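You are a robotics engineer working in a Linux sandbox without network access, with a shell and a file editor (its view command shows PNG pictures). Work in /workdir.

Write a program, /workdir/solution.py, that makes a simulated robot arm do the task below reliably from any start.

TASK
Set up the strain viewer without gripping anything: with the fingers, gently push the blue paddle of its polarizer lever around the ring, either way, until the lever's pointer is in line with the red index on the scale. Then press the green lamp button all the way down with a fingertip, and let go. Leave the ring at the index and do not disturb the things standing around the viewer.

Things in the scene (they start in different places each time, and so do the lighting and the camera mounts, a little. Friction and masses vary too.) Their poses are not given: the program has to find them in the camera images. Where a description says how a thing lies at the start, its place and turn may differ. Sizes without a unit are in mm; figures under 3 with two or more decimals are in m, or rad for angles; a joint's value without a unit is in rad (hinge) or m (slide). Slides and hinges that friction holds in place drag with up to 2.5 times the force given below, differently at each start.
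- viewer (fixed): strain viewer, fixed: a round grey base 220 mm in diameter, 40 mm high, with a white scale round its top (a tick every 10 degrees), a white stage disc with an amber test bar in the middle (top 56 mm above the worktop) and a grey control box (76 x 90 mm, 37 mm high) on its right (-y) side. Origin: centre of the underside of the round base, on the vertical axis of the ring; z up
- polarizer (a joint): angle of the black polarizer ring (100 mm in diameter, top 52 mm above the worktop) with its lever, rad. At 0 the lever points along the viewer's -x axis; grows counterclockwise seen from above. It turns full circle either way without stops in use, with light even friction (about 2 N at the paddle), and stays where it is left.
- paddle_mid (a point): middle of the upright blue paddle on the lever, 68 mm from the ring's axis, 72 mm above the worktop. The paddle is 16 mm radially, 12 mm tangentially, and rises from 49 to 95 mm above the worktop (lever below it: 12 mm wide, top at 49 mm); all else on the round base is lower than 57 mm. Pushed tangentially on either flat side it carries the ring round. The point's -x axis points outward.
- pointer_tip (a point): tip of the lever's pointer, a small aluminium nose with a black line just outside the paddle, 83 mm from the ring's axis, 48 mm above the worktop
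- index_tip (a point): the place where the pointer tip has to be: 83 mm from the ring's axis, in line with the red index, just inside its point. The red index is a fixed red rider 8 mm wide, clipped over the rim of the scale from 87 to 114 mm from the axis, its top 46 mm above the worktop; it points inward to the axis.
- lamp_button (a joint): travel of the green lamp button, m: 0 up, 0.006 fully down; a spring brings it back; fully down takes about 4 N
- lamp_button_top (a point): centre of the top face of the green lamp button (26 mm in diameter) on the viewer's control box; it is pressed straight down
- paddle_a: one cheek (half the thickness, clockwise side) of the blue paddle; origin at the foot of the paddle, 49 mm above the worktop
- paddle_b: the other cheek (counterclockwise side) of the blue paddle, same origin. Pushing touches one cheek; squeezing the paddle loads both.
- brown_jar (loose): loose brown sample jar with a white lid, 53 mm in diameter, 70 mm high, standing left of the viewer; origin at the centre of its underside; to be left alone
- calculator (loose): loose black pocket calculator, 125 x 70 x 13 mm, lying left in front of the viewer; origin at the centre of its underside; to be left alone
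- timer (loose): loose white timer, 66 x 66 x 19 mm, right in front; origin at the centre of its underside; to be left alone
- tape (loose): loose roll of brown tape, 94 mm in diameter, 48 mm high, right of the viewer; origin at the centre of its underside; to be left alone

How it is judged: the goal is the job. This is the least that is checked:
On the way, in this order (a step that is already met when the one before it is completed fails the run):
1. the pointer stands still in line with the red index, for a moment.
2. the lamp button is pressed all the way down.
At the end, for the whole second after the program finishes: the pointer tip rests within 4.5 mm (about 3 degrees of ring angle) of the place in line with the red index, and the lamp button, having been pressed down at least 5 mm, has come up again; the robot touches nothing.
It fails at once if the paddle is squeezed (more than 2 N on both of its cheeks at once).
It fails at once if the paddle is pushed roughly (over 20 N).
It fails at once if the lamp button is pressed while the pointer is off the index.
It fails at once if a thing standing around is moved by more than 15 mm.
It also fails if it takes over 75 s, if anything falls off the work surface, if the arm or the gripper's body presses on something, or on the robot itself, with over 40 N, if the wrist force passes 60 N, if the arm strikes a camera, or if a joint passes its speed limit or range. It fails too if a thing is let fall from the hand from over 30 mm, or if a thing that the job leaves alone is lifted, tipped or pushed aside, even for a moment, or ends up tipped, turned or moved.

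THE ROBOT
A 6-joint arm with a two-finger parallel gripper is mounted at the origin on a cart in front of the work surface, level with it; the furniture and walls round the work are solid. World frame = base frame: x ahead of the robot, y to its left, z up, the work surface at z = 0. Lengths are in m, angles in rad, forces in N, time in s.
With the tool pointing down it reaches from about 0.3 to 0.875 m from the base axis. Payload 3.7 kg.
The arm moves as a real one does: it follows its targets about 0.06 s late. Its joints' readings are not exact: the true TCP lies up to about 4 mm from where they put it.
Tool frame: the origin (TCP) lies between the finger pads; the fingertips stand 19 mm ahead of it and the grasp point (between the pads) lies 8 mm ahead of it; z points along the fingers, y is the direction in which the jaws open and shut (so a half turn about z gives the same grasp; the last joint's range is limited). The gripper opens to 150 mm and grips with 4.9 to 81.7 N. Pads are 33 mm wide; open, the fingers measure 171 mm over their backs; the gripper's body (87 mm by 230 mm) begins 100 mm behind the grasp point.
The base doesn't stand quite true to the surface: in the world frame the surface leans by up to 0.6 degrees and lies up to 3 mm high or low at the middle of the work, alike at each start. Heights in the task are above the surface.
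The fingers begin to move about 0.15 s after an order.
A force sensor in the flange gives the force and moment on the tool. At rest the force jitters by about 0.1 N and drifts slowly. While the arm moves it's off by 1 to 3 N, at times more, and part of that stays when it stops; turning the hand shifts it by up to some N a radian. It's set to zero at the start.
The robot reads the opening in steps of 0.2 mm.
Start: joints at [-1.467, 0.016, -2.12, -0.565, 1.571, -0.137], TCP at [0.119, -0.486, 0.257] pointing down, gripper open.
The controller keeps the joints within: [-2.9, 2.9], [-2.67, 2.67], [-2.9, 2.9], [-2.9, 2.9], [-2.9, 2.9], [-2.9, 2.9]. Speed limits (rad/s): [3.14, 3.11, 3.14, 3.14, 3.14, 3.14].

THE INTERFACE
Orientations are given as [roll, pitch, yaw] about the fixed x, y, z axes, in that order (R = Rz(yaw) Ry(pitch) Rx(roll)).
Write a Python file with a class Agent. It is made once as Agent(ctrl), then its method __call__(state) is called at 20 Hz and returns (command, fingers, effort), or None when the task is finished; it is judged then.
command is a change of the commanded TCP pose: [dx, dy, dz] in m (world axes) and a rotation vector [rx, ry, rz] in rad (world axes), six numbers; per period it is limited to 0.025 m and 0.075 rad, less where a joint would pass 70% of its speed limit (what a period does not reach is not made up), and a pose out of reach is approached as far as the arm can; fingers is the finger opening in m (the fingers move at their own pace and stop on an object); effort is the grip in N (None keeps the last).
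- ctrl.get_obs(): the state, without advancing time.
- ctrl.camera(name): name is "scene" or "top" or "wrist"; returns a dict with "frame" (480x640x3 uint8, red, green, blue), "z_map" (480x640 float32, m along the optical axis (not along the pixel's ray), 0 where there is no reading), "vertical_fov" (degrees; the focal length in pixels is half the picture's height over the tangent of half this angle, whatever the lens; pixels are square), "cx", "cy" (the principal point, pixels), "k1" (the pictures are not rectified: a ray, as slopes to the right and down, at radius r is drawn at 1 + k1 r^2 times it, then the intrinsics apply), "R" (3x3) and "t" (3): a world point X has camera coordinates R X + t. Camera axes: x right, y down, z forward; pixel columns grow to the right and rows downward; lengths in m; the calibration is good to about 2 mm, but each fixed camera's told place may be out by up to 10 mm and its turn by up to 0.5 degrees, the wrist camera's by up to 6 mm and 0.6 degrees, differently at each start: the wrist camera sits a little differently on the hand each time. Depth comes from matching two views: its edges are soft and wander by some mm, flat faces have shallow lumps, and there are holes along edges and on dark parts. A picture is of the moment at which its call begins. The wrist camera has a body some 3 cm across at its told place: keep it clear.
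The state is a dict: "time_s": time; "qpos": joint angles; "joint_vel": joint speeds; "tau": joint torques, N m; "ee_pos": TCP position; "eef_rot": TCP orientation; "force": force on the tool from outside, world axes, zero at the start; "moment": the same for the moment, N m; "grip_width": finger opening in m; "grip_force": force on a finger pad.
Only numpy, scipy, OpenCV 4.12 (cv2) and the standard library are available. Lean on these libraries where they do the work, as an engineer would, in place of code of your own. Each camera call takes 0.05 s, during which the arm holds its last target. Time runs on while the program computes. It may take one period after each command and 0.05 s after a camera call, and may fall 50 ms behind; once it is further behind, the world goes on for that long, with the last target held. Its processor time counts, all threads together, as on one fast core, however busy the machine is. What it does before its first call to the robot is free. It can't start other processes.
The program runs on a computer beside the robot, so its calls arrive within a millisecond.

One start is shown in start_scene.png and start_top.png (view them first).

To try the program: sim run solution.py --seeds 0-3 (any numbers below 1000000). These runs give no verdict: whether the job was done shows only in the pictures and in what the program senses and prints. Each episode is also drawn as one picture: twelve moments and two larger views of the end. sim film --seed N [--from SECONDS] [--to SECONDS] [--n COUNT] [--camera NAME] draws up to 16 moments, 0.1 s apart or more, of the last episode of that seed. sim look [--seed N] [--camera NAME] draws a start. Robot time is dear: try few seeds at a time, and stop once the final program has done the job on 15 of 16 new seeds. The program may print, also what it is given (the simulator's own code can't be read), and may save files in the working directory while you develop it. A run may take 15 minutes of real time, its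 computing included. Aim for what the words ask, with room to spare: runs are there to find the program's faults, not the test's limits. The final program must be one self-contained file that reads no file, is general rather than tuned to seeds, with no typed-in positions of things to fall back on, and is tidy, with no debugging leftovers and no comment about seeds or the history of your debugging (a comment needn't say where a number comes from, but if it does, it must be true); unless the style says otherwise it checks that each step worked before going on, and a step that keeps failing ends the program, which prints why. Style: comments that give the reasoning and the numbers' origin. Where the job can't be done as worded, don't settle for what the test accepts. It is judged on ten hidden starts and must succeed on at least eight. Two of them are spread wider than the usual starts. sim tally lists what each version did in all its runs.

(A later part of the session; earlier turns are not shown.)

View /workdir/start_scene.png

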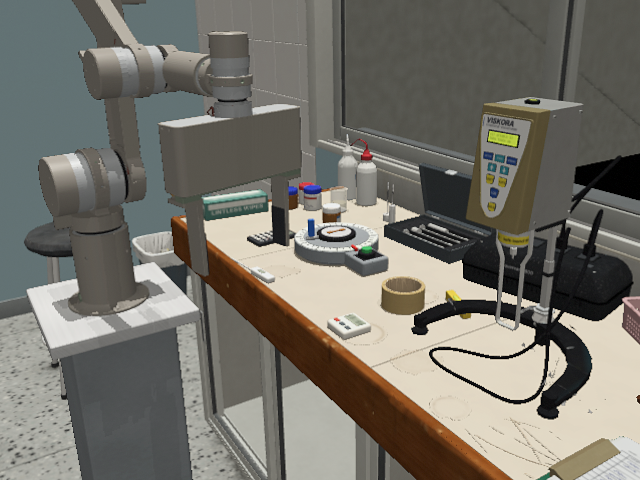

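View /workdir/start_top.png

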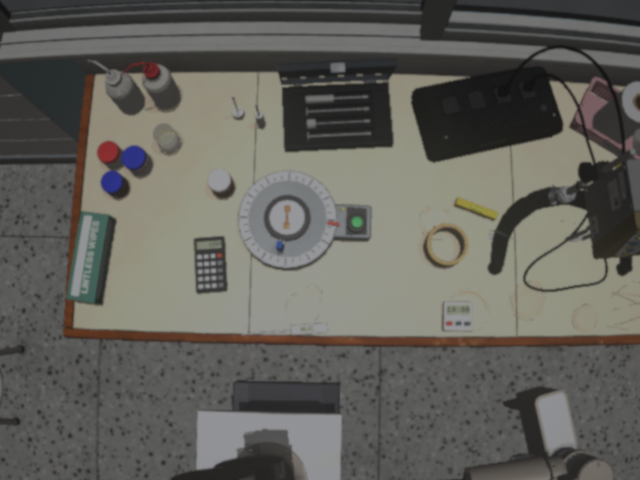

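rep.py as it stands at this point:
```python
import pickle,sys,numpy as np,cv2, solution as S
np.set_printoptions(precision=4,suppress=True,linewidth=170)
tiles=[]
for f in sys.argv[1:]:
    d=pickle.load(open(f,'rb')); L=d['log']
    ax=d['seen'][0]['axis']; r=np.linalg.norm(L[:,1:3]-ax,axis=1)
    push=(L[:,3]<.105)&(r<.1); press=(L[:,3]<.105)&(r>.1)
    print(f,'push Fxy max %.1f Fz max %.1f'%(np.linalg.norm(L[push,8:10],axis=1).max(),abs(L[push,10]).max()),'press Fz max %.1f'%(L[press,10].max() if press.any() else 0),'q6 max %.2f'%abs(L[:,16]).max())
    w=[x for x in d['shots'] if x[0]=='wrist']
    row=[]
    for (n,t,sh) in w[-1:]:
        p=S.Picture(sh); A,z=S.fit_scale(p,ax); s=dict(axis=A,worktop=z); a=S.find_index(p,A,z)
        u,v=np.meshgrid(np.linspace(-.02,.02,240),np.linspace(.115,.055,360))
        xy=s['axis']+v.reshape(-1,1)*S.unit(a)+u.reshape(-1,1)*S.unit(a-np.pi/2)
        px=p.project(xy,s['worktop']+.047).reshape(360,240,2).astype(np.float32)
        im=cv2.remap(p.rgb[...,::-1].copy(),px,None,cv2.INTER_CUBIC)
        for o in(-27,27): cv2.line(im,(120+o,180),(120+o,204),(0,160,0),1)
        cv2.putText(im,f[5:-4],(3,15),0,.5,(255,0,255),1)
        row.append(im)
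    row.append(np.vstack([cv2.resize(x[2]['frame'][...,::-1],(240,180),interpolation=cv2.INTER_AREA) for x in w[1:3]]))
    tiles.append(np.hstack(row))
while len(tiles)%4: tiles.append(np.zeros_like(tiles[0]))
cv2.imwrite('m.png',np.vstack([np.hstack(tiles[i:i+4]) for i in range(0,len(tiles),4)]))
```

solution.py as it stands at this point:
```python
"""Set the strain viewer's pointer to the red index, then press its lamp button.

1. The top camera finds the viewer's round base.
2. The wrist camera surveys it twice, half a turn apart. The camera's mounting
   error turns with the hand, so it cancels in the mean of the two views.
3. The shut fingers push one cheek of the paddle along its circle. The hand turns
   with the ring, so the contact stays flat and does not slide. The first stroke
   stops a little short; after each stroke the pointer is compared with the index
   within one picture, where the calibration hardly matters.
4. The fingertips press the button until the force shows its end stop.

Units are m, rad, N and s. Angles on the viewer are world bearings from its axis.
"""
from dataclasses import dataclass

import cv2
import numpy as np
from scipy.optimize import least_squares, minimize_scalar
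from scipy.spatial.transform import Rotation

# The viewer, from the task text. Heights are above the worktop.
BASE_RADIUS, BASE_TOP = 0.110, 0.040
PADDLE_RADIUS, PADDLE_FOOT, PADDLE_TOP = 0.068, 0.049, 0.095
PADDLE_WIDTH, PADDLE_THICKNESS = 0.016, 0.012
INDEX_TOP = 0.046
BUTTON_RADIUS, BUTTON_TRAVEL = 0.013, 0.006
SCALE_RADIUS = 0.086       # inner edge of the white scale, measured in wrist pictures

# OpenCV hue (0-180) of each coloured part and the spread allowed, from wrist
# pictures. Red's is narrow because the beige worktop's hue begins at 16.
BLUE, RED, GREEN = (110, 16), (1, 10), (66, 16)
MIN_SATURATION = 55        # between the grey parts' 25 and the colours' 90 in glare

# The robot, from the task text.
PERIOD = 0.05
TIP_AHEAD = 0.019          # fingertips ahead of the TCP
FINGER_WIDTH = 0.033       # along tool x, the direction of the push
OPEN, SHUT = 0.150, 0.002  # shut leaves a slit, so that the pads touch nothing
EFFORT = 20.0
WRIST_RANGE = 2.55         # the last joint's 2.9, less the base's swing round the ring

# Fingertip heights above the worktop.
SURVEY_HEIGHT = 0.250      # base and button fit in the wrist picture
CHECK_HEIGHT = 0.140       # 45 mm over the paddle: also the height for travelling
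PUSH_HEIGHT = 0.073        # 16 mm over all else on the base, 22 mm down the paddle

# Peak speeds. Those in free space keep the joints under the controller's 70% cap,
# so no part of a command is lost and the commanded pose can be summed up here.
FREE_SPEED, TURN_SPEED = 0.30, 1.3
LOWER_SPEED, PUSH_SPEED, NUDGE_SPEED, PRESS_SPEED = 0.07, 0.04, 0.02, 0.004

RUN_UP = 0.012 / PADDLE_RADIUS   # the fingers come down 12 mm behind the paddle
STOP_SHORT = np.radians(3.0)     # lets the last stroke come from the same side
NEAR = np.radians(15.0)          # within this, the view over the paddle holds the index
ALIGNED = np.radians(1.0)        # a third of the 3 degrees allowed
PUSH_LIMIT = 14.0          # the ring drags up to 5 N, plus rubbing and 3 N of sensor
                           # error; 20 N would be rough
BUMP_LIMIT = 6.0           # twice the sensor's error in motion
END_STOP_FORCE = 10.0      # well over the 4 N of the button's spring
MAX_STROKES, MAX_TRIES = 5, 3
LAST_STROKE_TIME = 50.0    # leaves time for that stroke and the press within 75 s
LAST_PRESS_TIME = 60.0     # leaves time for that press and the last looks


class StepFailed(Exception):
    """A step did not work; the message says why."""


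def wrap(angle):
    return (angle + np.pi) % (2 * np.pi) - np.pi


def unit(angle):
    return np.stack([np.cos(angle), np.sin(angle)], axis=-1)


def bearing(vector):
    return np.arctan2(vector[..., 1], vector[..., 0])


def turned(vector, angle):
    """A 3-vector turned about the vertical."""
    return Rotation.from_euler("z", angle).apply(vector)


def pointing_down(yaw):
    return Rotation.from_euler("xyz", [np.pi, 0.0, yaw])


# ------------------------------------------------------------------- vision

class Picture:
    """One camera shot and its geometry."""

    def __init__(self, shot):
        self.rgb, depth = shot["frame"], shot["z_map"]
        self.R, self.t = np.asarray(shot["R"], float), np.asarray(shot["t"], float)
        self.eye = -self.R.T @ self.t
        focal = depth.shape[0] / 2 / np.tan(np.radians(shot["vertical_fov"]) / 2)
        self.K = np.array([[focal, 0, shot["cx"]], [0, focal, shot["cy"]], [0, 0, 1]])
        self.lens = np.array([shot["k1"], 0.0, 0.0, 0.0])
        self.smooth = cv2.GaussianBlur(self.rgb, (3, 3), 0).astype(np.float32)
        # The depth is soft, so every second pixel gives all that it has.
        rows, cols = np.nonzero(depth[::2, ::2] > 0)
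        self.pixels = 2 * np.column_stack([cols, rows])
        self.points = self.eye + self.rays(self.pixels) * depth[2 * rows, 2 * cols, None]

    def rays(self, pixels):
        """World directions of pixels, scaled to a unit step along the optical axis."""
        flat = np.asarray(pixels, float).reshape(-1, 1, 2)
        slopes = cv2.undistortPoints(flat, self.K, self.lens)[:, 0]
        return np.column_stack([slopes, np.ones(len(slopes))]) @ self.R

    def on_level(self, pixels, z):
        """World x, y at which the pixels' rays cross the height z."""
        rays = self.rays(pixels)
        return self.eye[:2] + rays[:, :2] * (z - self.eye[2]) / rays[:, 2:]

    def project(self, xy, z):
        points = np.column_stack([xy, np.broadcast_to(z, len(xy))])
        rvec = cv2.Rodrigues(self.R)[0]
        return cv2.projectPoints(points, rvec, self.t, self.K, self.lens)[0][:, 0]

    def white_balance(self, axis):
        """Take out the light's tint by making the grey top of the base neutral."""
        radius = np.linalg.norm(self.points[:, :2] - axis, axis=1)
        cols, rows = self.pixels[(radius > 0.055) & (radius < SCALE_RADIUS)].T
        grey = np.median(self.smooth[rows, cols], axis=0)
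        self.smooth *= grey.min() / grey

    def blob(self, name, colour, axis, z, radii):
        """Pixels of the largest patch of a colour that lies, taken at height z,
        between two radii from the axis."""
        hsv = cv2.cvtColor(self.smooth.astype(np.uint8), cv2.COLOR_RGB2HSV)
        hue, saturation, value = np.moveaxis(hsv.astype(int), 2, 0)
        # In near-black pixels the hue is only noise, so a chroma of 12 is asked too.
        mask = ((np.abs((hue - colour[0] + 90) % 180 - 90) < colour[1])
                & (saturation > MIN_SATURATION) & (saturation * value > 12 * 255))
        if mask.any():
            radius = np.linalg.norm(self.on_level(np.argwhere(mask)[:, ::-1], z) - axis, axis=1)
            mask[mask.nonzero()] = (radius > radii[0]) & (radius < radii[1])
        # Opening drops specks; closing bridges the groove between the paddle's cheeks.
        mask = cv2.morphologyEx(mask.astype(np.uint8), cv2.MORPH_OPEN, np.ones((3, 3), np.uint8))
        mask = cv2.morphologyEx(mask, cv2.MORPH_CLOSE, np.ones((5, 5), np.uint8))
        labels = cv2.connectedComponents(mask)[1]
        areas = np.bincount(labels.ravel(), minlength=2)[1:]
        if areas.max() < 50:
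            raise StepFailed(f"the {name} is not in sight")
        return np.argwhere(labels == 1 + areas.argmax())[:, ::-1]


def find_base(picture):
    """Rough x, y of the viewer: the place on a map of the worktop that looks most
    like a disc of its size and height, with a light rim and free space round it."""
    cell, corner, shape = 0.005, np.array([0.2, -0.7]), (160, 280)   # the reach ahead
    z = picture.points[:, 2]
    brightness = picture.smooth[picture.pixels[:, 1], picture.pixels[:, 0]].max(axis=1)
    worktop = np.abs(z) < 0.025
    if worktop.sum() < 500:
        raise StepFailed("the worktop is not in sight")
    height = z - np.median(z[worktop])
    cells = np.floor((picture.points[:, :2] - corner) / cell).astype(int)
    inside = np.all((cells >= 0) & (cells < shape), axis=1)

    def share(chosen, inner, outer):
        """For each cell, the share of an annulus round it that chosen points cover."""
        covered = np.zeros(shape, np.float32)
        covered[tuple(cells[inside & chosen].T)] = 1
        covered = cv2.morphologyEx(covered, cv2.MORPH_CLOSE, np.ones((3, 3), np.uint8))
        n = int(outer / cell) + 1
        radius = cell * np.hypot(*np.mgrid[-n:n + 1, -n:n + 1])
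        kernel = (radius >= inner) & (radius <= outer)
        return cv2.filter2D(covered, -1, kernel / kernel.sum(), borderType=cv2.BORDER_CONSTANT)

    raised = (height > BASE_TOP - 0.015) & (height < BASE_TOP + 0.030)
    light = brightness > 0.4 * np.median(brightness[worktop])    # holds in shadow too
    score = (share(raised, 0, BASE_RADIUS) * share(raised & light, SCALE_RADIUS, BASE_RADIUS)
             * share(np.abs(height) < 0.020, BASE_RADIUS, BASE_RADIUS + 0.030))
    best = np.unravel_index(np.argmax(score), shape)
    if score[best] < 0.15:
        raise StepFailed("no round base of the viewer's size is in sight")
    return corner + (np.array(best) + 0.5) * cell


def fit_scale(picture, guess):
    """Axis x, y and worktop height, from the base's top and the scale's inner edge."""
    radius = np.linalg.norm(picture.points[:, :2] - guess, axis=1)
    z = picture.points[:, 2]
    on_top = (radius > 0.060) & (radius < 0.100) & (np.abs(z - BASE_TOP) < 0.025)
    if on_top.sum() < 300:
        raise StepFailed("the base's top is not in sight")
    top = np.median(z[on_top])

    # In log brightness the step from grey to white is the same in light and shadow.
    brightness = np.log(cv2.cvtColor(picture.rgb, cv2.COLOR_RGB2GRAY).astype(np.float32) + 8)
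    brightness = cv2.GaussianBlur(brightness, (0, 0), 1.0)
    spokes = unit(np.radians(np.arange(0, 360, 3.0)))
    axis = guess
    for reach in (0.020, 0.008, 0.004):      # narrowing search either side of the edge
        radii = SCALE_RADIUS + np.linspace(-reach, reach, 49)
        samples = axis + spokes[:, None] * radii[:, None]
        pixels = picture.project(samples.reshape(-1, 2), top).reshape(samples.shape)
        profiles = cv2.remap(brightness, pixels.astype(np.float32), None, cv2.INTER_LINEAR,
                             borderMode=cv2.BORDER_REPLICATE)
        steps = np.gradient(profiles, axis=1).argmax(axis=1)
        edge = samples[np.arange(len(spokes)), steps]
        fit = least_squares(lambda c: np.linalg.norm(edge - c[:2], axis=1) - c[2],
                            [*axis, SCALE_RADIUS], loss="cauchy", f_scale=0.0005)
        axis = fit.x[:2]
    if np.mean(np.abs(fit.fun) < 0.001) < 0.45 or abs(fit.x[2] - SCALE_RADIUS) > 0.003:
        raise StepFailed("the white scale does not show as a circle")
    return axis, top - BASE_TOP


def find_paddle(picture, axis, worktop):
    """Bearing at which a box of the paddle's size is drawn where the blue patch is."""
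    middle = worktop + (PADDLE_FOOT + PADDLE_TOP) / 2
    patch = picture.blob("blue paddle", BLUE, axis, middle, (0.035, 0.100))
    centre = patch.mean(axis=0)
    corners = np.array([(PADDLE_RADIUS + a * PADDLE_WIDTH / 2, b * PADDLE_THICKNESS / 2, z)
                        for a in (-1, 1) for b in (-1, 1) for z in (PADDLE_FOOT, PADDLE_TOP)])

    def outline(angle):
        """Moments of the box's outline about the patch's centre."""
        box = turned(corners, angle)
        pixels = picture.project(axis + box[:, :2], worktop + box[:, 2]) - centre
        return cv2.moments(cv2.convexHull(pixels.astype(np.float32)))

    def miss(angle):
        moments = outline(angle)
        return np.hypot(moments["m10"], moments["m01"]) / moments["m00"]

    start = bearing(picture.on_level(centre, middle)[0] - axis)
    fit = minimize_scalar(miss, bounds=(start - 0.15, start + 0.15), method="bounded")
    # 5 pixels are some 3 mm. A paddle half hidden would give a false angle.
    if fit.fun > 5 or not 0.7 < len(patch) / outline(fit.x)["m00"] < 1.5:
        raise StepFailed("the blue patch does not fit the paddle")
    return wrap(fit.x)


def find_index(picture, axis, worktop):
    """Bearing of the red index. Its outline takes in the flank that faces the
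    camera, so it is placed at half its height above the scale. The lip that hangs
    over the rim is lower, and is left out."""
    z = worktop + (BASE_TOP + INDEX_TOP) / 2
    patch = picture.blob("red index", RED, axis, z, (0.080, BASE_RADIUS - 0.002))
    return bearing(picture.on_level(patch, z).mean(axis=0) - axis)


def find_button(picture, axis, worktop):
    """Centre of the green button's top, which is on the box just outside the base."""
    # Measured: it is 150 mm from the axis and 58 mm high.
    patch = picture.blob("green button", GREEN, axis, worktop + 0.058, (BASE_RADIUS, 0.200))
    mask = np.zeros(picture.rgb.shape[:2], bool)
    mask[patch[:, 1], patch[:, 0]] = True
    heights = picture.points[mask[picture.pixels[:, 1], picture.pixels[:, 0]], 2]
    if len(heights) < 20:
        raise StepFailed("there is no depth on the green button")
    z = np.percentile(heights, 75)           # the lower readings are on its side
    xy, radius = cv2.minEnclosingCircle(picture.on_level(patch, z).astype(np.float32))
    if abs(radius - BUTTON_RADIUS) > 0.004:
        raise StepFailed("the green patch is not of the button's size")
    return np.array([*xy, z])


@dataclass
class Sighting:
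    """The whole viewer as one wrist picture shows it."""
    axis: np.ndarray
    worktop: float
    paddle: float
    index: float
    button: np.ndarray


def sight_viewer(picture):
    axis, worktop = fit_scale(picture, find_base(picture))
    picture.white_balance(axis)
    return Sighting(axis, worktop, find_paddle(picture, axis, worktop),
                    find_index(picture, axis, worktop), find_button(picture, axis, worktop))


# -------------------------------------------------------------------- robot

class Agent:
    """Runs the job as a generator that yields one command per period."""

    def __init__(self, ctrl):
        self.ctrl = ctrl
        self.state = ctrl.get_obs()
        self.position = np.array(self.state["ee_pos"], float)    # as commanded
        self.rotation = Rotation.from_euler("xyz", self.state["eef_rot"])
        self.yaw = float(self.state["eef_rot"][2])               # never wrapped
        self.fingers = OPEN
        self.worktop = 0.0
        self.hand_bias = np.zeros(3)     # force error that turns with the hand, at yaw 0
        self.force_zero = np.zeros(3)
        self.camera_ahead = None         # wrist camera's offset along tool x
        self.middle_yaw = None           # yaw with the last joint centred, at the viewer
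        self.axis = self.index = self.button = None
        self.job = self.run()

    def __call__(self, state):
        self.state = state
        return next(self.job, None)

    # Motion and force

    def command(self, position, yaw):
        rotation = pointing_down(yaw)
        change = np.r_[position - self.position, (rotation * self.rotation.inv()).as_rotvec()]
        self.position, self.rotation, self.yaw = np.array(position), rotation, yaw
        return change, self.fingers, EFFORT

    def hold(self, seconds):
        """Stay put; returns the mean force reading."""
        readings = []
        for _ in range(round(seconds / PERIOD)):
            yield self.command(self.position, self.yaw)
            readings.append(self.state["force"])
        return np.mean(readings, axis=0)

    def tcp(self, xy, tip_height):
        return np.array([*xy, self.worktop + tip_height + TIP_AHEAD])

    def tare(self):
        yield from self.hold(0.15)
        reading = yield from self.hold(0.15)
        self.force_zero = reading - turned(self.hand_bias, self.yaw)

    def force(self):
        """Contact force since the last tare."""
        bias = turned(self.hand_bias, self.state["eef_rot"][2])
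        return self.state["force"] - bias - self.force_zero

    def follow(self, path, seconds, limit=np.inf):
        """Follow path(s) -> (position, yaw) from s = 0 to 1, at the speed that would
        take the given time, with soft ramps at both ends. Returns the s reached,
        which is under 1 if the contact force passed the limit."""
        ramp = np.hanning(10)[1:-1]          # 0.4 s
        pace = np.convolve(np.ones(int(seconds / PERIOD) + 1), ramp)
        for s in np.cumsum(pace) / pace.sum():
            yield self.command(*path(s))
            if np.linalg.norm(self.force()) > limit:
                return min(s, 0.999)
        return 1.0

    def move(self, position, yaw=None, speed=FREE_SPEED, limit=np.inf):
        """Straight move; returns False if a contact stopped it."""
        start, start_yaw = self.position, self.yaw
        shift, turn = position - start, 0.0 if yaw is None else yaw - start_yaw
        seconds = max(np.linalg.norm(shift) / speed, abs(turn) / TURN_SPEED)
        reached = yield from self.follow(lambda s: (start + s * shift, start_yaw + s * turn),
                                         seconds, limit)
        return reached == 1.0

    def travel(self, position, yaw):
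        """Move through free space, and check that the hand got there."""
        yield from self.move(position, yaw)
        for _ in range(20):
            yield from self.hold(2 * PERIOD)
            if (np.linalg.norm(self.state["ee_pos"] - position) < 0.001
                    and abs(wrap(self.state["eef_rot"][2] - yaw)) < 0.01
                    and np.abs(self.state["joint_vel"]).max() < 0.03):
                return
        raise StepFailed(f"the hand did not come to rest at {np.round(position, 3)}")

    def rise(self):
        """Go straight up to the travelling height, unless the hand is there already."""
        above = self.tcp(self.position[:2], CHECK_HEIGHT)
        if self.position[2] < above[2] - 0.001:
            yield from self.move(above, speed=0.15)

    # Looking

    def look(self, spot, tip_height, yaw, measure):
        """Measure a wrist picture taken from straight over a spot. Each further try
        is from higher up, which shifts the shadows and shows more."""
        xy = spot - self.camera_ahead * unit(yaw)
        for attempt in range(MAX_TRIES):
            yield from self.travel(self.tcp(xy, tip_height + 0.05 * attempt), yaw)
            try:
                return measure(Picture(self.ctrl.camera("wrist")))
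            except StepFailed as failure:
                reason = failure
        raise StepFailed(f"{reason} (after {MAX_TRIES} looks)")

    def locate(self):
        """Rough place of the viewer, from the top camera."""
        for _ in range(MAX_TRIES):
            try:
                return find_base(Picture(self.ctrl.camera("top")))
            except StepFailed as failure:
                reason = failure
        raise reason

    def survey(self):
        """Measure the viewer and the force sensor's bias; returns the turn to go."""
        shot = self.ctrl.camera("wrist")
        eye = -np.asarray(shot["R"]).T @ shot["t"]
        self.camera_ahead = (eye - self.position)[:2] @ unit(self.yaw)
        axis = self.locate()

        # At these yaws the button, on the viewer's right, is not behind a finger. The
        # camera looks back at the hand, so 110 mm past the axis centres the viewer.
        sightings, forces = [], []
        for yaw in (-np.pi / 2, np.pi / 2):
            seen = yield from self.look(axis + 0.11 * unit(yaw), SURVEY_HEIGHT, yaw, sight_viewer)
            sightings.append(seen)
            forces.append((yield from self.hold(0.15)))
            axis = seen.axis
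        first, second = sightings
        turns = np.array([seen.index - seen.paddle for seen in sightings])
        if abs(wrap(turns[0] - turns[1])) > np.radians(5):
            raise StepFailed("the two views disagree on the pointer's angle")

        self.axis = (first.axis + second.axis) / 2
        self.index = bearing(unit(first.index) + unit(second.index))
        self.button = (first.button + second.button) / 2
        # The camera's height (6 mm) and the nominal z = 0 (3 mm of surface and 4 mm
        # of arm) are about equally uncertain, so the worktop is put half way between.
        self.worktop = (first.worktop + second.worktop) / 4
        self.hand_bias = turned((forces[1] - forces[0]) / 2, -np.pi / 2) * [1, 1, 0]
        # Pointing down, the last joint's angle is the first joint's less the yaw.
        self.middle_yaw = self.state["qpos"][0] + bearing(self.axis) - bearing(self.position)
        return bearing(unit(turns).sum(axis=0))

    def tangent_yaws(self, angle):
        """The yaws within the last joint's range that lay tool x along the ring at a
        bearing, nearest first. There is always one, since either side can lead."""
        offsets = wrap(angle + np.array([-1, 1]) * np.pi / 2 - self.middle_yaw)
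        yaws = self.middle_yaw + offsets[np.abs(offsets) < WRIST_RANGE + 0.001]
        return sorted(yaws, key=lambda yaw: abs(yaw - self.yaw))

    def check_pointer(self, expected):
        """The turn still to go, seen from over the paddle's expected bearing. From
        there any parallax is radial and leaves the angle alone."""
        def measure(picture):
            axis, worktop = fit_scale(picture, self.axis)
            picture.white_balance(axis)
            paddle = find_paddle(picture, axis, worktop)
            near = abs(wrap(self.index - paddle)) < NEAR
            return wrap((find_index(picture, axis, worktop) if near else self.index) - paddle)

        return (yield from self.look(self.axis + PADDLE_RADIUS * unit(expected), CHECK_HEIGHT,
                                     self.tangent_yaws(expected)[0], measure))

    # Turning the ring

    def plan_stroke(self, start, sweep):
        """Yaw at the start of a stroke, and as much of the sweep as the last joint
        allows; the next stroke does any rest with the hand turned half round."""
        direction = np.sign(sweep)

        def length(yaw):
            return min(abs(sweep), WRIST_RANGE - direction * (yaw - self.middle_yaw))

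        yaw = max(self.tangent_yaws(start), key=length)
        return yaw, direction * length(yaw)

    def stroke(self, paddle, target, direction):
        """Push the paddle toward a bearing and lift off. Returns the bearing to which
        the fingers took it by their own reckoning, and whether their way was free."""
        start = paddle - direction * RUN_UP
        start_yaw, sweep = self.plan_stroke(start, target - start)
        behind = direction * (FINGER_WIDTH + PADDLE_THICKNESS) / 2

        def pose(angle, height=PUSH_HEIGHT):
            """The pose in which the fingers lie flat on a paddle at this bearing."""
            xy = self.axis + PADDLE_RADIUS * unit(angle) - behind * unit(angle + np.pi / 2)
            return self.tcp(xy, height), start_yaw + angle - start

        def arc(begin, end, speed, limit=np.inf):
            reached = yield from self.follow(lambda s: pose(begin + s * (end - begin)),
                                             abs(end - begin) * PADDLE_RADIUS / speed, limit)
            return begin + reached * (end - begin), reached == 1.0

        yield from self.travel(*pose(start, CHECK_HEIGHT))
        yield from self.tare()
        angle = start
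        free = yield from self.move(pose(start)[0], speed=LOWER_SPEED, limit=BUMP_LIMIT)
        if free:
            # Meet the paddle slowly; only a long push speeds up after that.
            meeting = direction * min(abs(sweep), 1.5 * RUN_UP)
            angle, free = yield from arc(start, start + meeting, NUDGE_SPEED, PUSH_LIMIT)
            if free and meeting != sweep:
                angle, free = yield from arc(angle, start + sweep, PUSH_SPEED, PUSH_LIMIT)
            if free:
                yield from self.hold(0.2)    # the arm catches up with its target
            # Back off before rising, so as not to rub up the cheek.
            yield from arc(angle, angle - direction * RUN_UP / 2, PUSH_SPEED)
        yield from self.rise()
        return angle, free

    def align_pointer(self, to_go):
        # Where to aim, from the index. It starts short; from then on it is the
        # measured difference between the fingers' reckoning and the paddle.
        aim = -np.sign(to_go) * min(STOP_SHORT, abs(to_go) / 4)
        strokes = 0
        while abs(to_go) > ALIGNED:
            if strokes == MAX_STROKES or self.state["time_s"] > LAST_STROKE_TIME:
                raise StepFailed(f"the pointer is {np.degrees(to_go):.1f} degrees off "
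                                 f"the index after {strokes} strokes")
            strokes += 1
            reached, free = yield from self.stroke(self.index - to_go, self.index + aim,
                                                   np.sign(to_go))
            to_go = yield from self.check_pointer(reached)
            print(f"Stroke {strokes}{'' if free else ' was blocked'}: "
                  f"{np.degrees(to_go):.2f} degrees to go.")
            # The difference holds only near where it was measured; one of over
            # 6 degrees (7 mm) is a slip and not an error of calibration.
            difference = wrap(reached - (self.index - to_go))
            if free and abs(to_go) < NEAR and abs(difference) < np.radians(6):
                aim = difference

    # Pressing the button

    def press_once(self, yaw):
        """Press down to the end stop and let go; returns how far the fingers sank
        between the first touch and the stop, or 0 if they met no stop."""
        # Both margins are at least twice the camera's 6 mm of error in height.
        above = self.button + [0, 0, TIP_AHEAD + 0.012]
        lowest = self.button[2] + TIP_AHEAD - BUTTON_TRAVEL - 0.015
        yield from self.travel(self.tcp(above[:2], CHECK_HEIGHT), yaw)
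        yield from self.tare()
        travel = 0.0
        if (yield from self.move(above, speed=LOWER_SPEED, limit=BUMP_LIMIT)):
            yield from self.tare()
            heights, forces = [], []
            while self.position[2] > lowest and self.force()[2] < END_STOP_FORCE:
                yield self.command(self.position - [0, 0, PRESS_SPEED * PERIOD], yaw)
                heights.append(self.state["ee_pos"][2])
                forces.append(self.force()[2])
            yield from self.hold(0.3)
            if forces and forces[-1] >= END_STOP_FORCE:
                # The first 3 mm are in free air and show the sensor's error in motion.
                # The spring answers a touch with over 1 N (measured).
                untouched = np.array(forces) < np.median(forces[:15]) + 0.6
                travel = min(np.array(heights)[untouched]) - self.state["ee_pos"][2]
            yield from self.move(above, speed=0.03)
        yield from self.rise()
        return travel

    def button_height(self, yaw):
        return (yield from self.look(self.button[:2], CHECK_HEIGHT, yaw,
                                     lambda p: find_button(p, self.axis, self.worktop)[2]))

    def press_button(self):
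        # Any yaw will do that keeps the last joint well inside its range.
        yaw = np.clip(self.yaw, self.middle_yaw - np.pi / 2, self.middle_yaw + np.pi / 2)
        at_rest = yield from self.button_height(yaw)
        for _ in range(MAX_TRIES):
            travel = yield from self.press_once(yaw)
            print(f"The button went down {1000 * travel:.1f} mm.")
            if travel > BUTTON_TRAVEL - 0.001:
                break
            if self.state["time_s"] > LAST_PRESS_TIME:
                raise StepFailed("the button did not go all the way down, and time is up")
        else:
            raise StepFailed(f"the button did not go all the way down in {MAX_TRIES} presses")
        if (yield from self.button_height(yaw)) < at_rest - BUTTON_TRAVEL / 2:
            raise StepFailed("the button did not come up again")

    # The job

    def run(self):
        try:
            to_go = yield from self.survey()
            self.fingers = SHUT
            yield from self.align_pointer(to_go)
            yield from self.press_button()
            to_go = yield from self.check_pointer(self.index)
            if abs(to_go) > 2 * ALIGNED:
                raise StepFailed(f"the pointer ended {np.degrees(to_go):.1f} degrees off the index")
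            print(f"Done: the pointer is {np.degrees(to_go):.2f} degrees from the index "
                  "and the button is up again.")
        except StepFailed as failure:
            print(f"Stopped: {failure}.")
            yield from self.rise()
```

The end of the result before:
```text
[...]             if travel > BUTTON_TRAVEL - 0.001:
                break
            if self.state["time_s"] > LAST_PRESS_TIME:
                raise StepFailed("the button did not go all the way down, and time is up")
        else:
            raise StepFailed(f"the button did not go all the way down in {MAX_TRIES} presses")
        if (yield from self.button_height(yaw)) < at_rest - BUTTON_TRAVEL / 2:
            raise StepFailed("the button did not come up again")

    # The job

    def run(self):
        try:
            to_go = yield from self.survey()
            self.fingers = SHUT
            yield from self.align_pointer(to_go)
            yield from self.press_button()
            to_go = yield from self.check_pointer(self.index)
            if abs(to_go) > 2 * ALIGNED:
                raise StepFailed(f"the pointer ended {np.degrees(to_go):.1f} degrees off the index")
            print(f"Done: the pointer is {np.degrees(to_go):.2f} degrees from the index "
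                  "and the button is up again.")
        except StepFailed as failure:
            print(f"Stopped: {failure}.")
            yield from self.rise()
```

```bash
cd /workdir; python3 - <<'E'
s=open('solution.py').read()
def rep(a,b):
    global s
    assert s.count(a)==1,a
    s=s.replace(a,b)
rep("# The robot, from the task text.","# The robot. Its period, sizes and limits are from the task text.")
rep("EFFORT = 20.0\n","EFFORT = 20.0              # only moves the fingers: nothing is gripped\n")
rep("LAST_STROKE_TIME = 50.0    # leaves time for that stroke and the press within 75 s","LAST_STROKE_TIME = 48.0    # leaves 9 s for that stroke and 15 s for the press, of 75 s")
rep("LAST_PRESS_TIME = 60.0 ","LAST_PRESS_TIME = 58.0 ")
rep("so every second pixel gives all that it has.","so every second pixel is enough.")
rep('''self.state["ee_pos"] - position) < 0.001''','''self.state["ee_pos"] - position) < 0.0025''')
rep('''yaw)) < 0.01''','''yaw)) < 0.02''')
open('solution.py','w').write(s)
E
rm logs/*; (cat solution.py tail.py; echo "WRIST_RANGE=1.6") > stress.py; sim run stress.py --seeds 1 && python3 rep.py logs/*.pkl
```

```text
seed 1: ran (40.58 s, 0.62 s of it while the program computed)
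  peaks (forces smoothed over 0.04 s; joint_speed as a share of its limit): {'wrist_N': 2.93, 'joint_speed': 0.4}
  printed:
      t=2.5 [ 0.608  -0.1279] top 0.0055 [-176.45   22.36 -161.18] [ 0.5798 -0.2776  0.0634]
      t=5.8 [ 0.5987 -0.1367] top 0.0055 [-176.43   22.44 -161.13] [ 0.5711 -0.2828  0.0646]
      t=15.1 -2.3968
    Stroke 1: -137.33 degrees to go.
      t=21.1 -2.3978
    Stroke 2: -137.38 degrees to go.
      t=27.2 -2.4002
    Stroke 3: -137.52 degrees to go.
      t=33.1 -2.3998
    Stroke 4: -137.50 degrees to go.
      t=39.1 -2.4013
    Stroke 5: -137.58 degrees to go.
    Stopped: the pointer is -137.6 degrees off the index after 5 strokes.
    logs/78345.pkl 0 relooks
seed 1 drawn, picture: /workdir/pics/film_9_1.png
1 run
logs/78345.pkl push Fxy max 4.3 Fz max 2.4 press Fz max 0.0 q6 max 1.84
```

```bash
cd /workdir; rm logs/*; (cat solution.py tail.py; echo "WRIST_RANGE=1.8") > stress.py; sim run stress.py --seeds 1 && python3 rep.py logs/*.pkl
```

```text
seed 1: ran (47.76 s, 0.41 s of it while the program computed)
  peaks (forces smoothed over 0.04 s; joint_speed as a share of its limit): {'wrist_N': 13.67, 'joint_speed': 0.43}
  printed:
      t=2.5 [ 0.608  -0.1279] top 0.0055 [-176.45   22.36 -161.18] [ 0.5798 -0.2776  0.0634]
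      t=5.7 [ 0.5988 -0.1366] top 0.0054 [-176.47   22.43 -161.1 ] [ 0.5709 -0.283   0.0645]
      t=15.3 -2.2007
    Stroke 1: -126.09 degrees to go.
      t=27.5 -0.0598
    Stroke 2: -3.43 degrees to go.
      t=33.2 0.0048
    Stroke 3: 0.27 degrees to go.
      t=34.4 0.0643
    The button went down 6.3 mm.
      t=45.1 0.0643
      t=46.3 0.0073
    Done: the pointer is 0.42 degrees from the index and the button is up again.
    logs/78345.pkl 0 relooks
seed 1 drawn, picture: /workdir/pics/film_10_1.png
1 run
logs/78345.pkl push Fxy max 4.4 Fz max 3.1 press Fz max 11.5 q6 max 1.97
```

```bash
cd /workdir; sim run solution.py --seeds 100-103
```

```text
seed 100: ran (35.49 s, 0.29 s of it while the program computed)
  peaks (forces smoothed over 0.04 s; joint_speed as a share of its limit): {'wrist_N': 15.38, 'joint_speed': 0.42}
  printed:
    Stroke 1: 3.68 degrees to go.
    Stroke 2: -0.14 degrees to go.
    The button went down 6.5 mm.
    Done: the pointer is -0.07 degrees from the index and the button is up again.
seed 101: ran (37.98 s, 0.18 s of it while the program computed)
  peaks (forces smoothed over 0.04 s; joint_speed as a share of its limit): {'wrist_N': 14.49, 'joint_speed': 0.4}
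  printed:
    Stroke 1: 2.94 degrees to go.
    Stroke 2: -0.48 degrees to go.
    The button went down 6.2 mm.
    Done: the pointer is -0.43 degrees from the index and the button is up again.
seed 102: ran (37.15 s, 0.4 s of it while the program computed)
  peaks (forces smoothed over 0.04 s; joint_speed as a share of its limit): {'wrist_N': 15.22, 'joint_speed': 0.4}
  printed:
    Stroke 1: -3.32 degrees to go.
    Stroke 2: 0.18 degrees to go.
    The button went down 6.3 mm.
    Done: the pointer is 0.36 degrees from the index and the button is up again.
seed 103: ran (37.67 s, 0.32 s of it while the program computed)
  peaks (forces smoothed over 0.04 s; joint_speed as a share of its limit): {'wrist_N': 15.55, 'joint_speed': 0.41}
  printed:
    Stroke 1: 3.60 degrees to go.
    Stroke 2: -0.10 degrees to go.
    The button went down 6.3 mm.
    Done: the pointer is -0.26 degrees from the index and the button is up again.
seed 100 drawn, picture: /workdir/pics/film_14_100.png
seed 101 drawn, picture: /workdir/pics/film_14_101.png
seed 102 drawn, picture: /workdir/pics/film_14_102.png
seed 103 drawn, picture: /workdir/pics/film_14_103.png
4 run
```

View /workdir/pics/film_14_101.png

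```bash
cd /workdir; sim run solution.py --seeds 104-109
```

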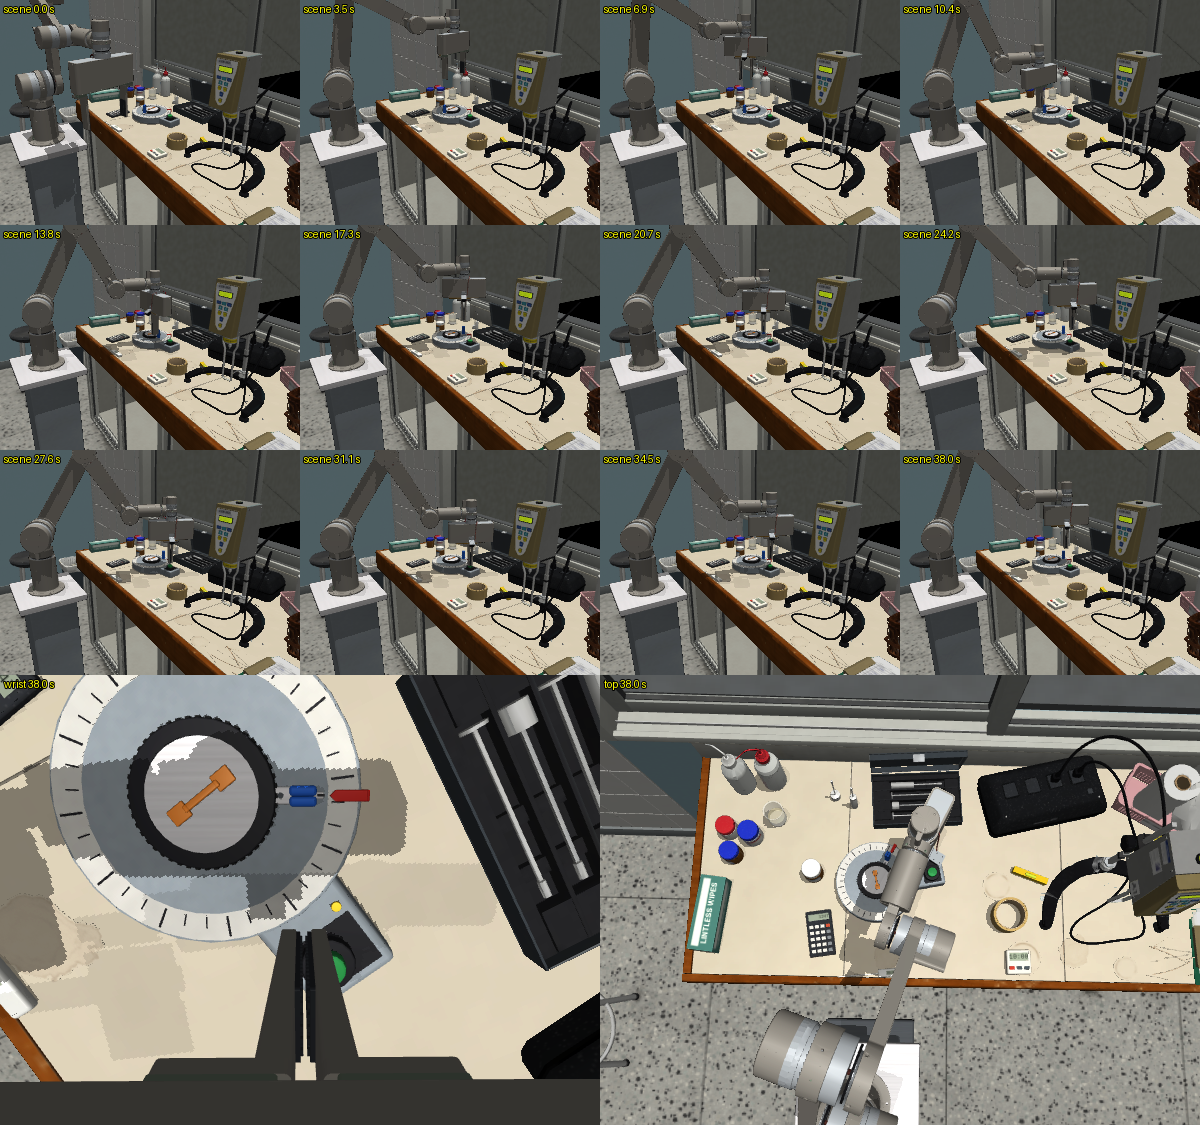

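```text
seed 104: ran (36.83 s, 0.33 s of it while the program computed)
  peaks (forces smoothed over 0.04 s; joint_speed as a share of its limit): {'wrist_N': 15.89, 'joint_speed': 0.4}
  printed:
    Stroke 1: -3.33 degrees to go.
    Stroke 2: -0.05 degrees to go.
    The button went down 6.5 mm.
    Done: the pointer is -0.09 degrees from the index and the button is up again.
seed 105: ran (38.46 s, 0.46 s of it while the program computed)
  peaks (forces smoothed over 0.04 s; joint_speed as a share of its limit): {'wrist_N': 14.21, 'joint_speed': 0.4}
  printed:
    Stroke 1: -3.61 degrees to go.
    Stroke 2: 0.14 degrees to go.
    The button went down 6.4 mm.
    Done: the pointer is 0.15 degrees from the index and the button is up again.
seed 106: ran (35.77 s, 0.32 s of it while the program computed)
  peaks (forces smoothed over 0.04 s; joint_speed as a share of its limit): {'wrist_N': 14.76, 'joint_speed': 0.39}
  printed:
    Stroke 1: -2.75 degrees to go.
    Stroke 2: -0.16 degrees to go.
    The button went down 6.3 mm.
    Done: the pointer is -0.14 degrees from the index and the button is up again.
seed 107: ran (37.56 s, 0.31 s of it while the program computed)
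  peaks (forces smoothed over 0.04 s; joint_speed as a share of its limit): {'wrist_N': 12.71, 'joint_speed': 0.41}
  printed:
    Stroke 1: 3.46 degrees to go.
    Stroke 2: -0.43 degrees to go.
    The button went down 6.6 mm.
    Done: the pointer is -0.35 degrees from the index and the button is up again.
seed 108: ran (36.0 s, 0.05 s of it while the program computed)
  peaks (forces smoothed over 0.04 s; joint_speed as a share of its limit): {'wrist_N': 14.42, 'joint_speed': 0.39}
  printed:
    Stroke 1: -2.82 degrees to go.
    Stroke 2: 0.17 degrees to go.
    The button went down 6.3 mm.
    Done: the pointer is 0.23 degrees from the index and the button is up again.
seed 109: ran (35.95 s, 0.1 s of it while the program computed)
  peaks (forces smoothed over 0.04 s; joint_speed as a share of its limit): {'wrist_N': 16.01, 'joint_speed': 0.39}
  printed:
    Stroke 1: -3.02 degrees to go.
    Stroke 2: 0.28 degrees to go.
    The button went down 6.3 mm.
    Done: the pointer is 0.41 degrees from the index and the button is up again.
seed 104 drawn, picture: /workdir/pics/film_20_104.png
seed 105 drawn, picture: /workdir/pics/film_20_105.png
seed 106 drawn, picture: /workdir/pics/film_20_106.png
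seed 107 drawn, picture: /workdir/pics/film_20_107.png
seed 108 drawn, picture: /workdir/pics/film_20_108.png
seed 109 drawn, picture: /workdir/pics/film_20_109.png
6 run
```

```bash
cd /workdir; sim run solution.py --seeds 110-115; python3 - <<'E'
import cv2,glob,numpy as np
fs=[glob.glob(f'pics/film_*_{s}.png')[0] for s in range(100,116)]
T=[];D=[]
for s,f in zip(range(100,116),fs):
    im=cv2.imread(f); t=im[690:910,140:460]; t=cv2.resize(t,(480,330),interpolation=cv2.INTER_CUBIC); cv2.putText(t,str(s),(5,22),0,.7,(255,0,255),2); T.append(t)
    a=im[75:185,90:250]; b=im[525:635,990:1150]; D.append(cv2.resize(np.hstack([a,cv2.absdiff(a,b)]),(480,165)))
cv2.imwrite('m.png',np.vstack([np.hstack(T[i:i+4]) for i in range(0,16,4)]))
cv2.imwrite('m2.png',np.vstack([np.hstack(D[i:i+4]) for i in range(0,16,4)]))
E
sim tally
```

View /workdir/m.png

View /workdir/m2.png

```text
seed 110: ran (36.75 s, 0.2 s of it while the program computed)
  peaks (forces smoothed over 0.04 s; joint_speed as a share of its limit): {'wrist_N': 15.41, 'joint_speed': 0.39}
  printed:
    Stroke 1: -3.20 degrees to go.
    Stroke 2: 0.06 degrees to go.
    The button went down 6.3 mm.
    Done: the pointer is 0.07 degrees from the index and the button is up again.
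seed 111: ran (32.91 s, 0.36 s of it while the program computed)
  peaks (forces smoothed over 0.04 s; joint_speed as a share of its limit): {'wrist_N': 14.9, 'joint_speed': 0.4}
  printed:
    Stroke 1: -3.63 degrees to go.
    Stroke 2: -0.24 degrees to go.
    The button went down 6.3 mm.
    Done: the pointer is -0.29 degrees from the index and the button is up again.
seed 112: ran (37.73 s, 0.17 s of it while the program computed)
  peaks (forces smoothed over 0.04 s; joint_speed as a share of its limit): {'wrist_N': 16.56, 'joint_speed': 0.42}
  printed:
    Stroke 1: 3.01 degrees to go.
    Stroke 2: 0.04 degrees to go.
    The button went down 6.4 mm.
    Done: the pointer is -0.02 degrees from the index and the button is up again.
seed 113: ran (38.06 s, 0.21 s of it while the program computed)
  peaks (forces smoothed over 0.04 s; joint_speed as a share of its limit): {'wrist_N': 14.83, 'joint_speed': 0.4}
  printed:
    Stroke 1: 4.03 degrees to go.
    Stroke 2: -0.47 degrees to go.
    The button went down 6.2 mm.
    Done: the pointer is -0.44 degrees from the index and the button is up again.
seed 114: ran (33.67 s, 0.57 s of it while the program computed)
  peaks (forces smoothed over 0.04 s; joint_speed as a share of its limit): {'wrist_N': 14.21, 'joint_speed': 0.39}
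  printed:
    Stroke 1: -3.37 degrees to go.
    Stroke 2: -0.17 degrees to go.
    The button went down 6.2 mm.
    Done: the pointer is -0.18 degrees from the index and the button is up again.
seed 115: ran (38.16 s, 0.26 s of it while the program computed)
  peaks (forces smoothed over 0.04 s; joint_speed as a share of its limit): {'wrist_N': 15.14, 'joint_speed': 0.41}
  printed:
    Stroke 1: 4.09 degrees to go.
    Stroke 2: -0.40 degrees to go.
    The button went down 7.2 mm.
    Done: the pointer is -0.22 degrees from the index and the button is up again.
seed 110 drawn, picture: /workdir/pics/film_26_110.png
seed 111 drawn, picture: /workdir/pics/film_26_111.png
seed 112 drawn, picture: /workdir/pics/film_26_112.png
seed 113 drawn, picture: /workdir/pics/film_26_113.png
seed 114 drawn, picture: /workdir/pics/film_26_114.png
seed 115 drawn, picture: /workdir/pics/film_26_115.png
6 run
version 1, probe.py: 1 runs, on seeds 0; peak wrist force 0 N, highest fall 0 mm, largest shift of a thing to be left alone 0 mm
version 2, probe.py: 1 runs, on seeds 0; peak wrist force 1 N, highest fall 0 mm, largest shift of a thing to be left alone 0 mm
version 3, dbg.py: 1 runs, on seeds 0; peak wrist force 14 N, highest fall 0 mm, largest shift of a thing to be left alone 0 mm
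version 4, dbg.py: 4 runs, on seeds 1,3,6-7; peak wrist force 16 N, highest fall 0 mm, largest shift of a thing to be left alone 0 mm
version 5, stress.py: 1 runs, on seeds 0; peak wrist force 15 N, highest fall 0 mm, largest shift of a thing to be left alone 0 mm
version 6, stress.py: 1 runs, on seeds 1; peak wrist force 3 N, highest fall 0 mm, largest shift of a thing to be left alone 0 mm
version 7, stress.py: 1 runs, on seeds 1; peak wrist force 14 N, highest fall 0 mm, largest shift of a thing to be left alone 0 mm
version 8, solution.py as it stands: 16 runs, on seeds 100-115; peak wrist force 17 N, highest fall 0 mm, largest shift of a thing to be left alone 0 mm
```

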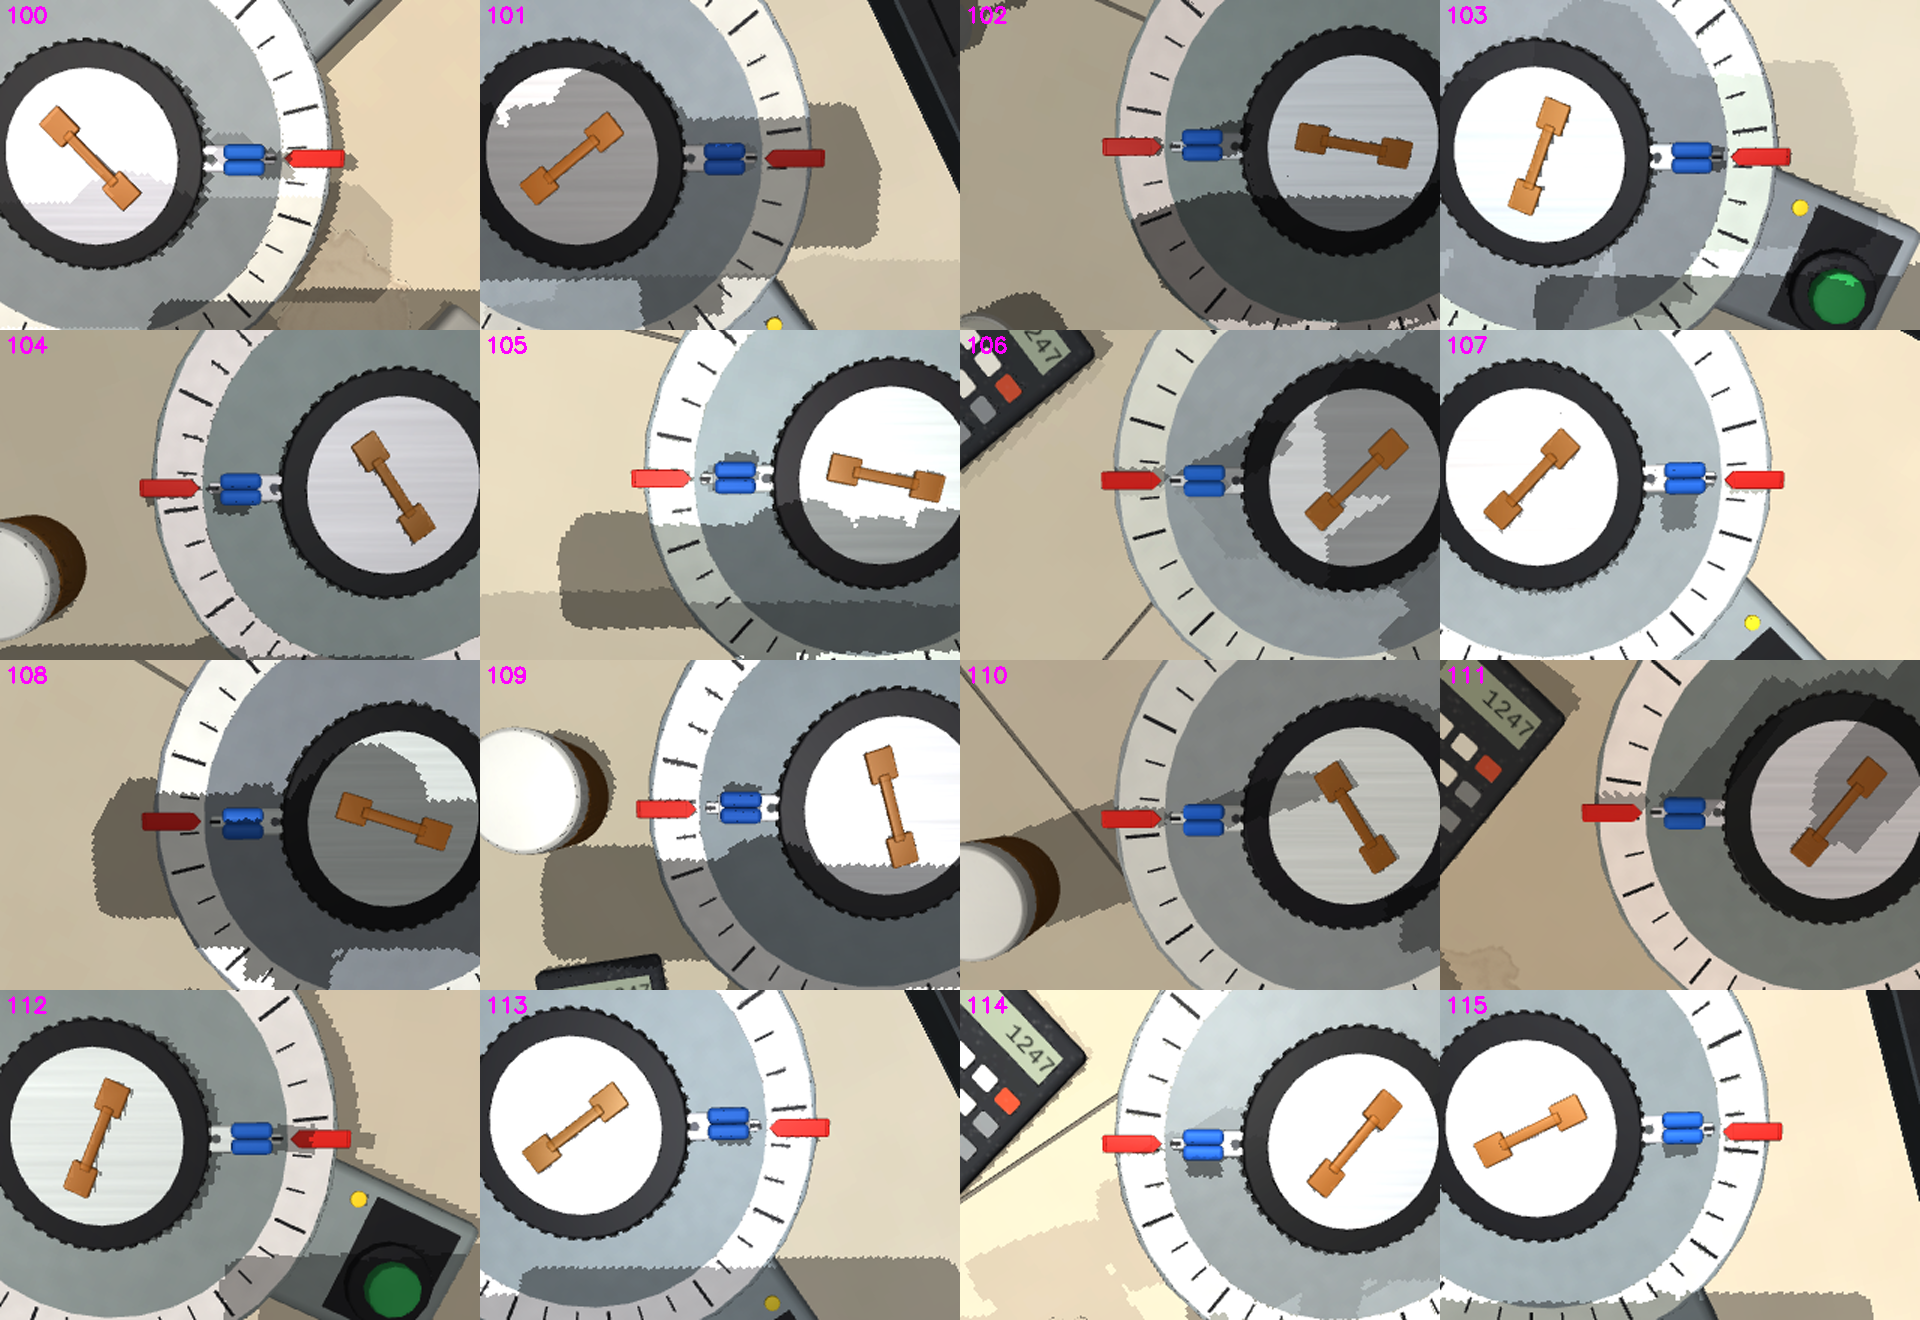

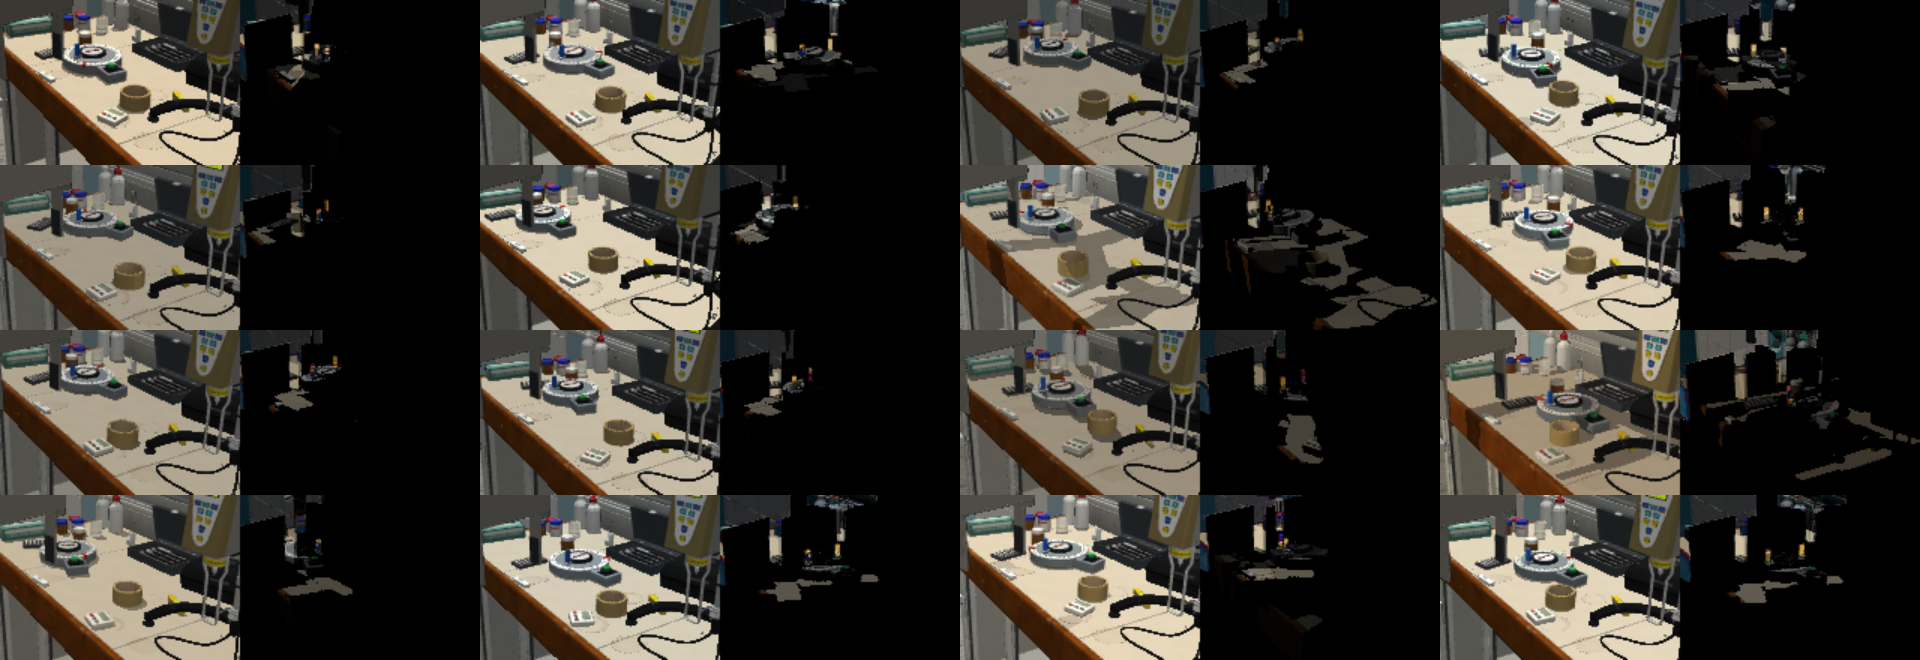

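```bash
cd /workdir; rm -rf logs __pycache__ *.pkl an.py an2.py dbg.py stress.py tail.py rep.py lib.py probe.py m.png m2.png; ls; sim tally | tail -1
```

```text
pics
solution.py
start_scene.png
start_top.png
version 8, solution.py as it stands: 16 runs, on seeds 100-115; peak wrist force 17 N, highest fall 0 mm, largest shift of a thing to be left alone 0 mm
```

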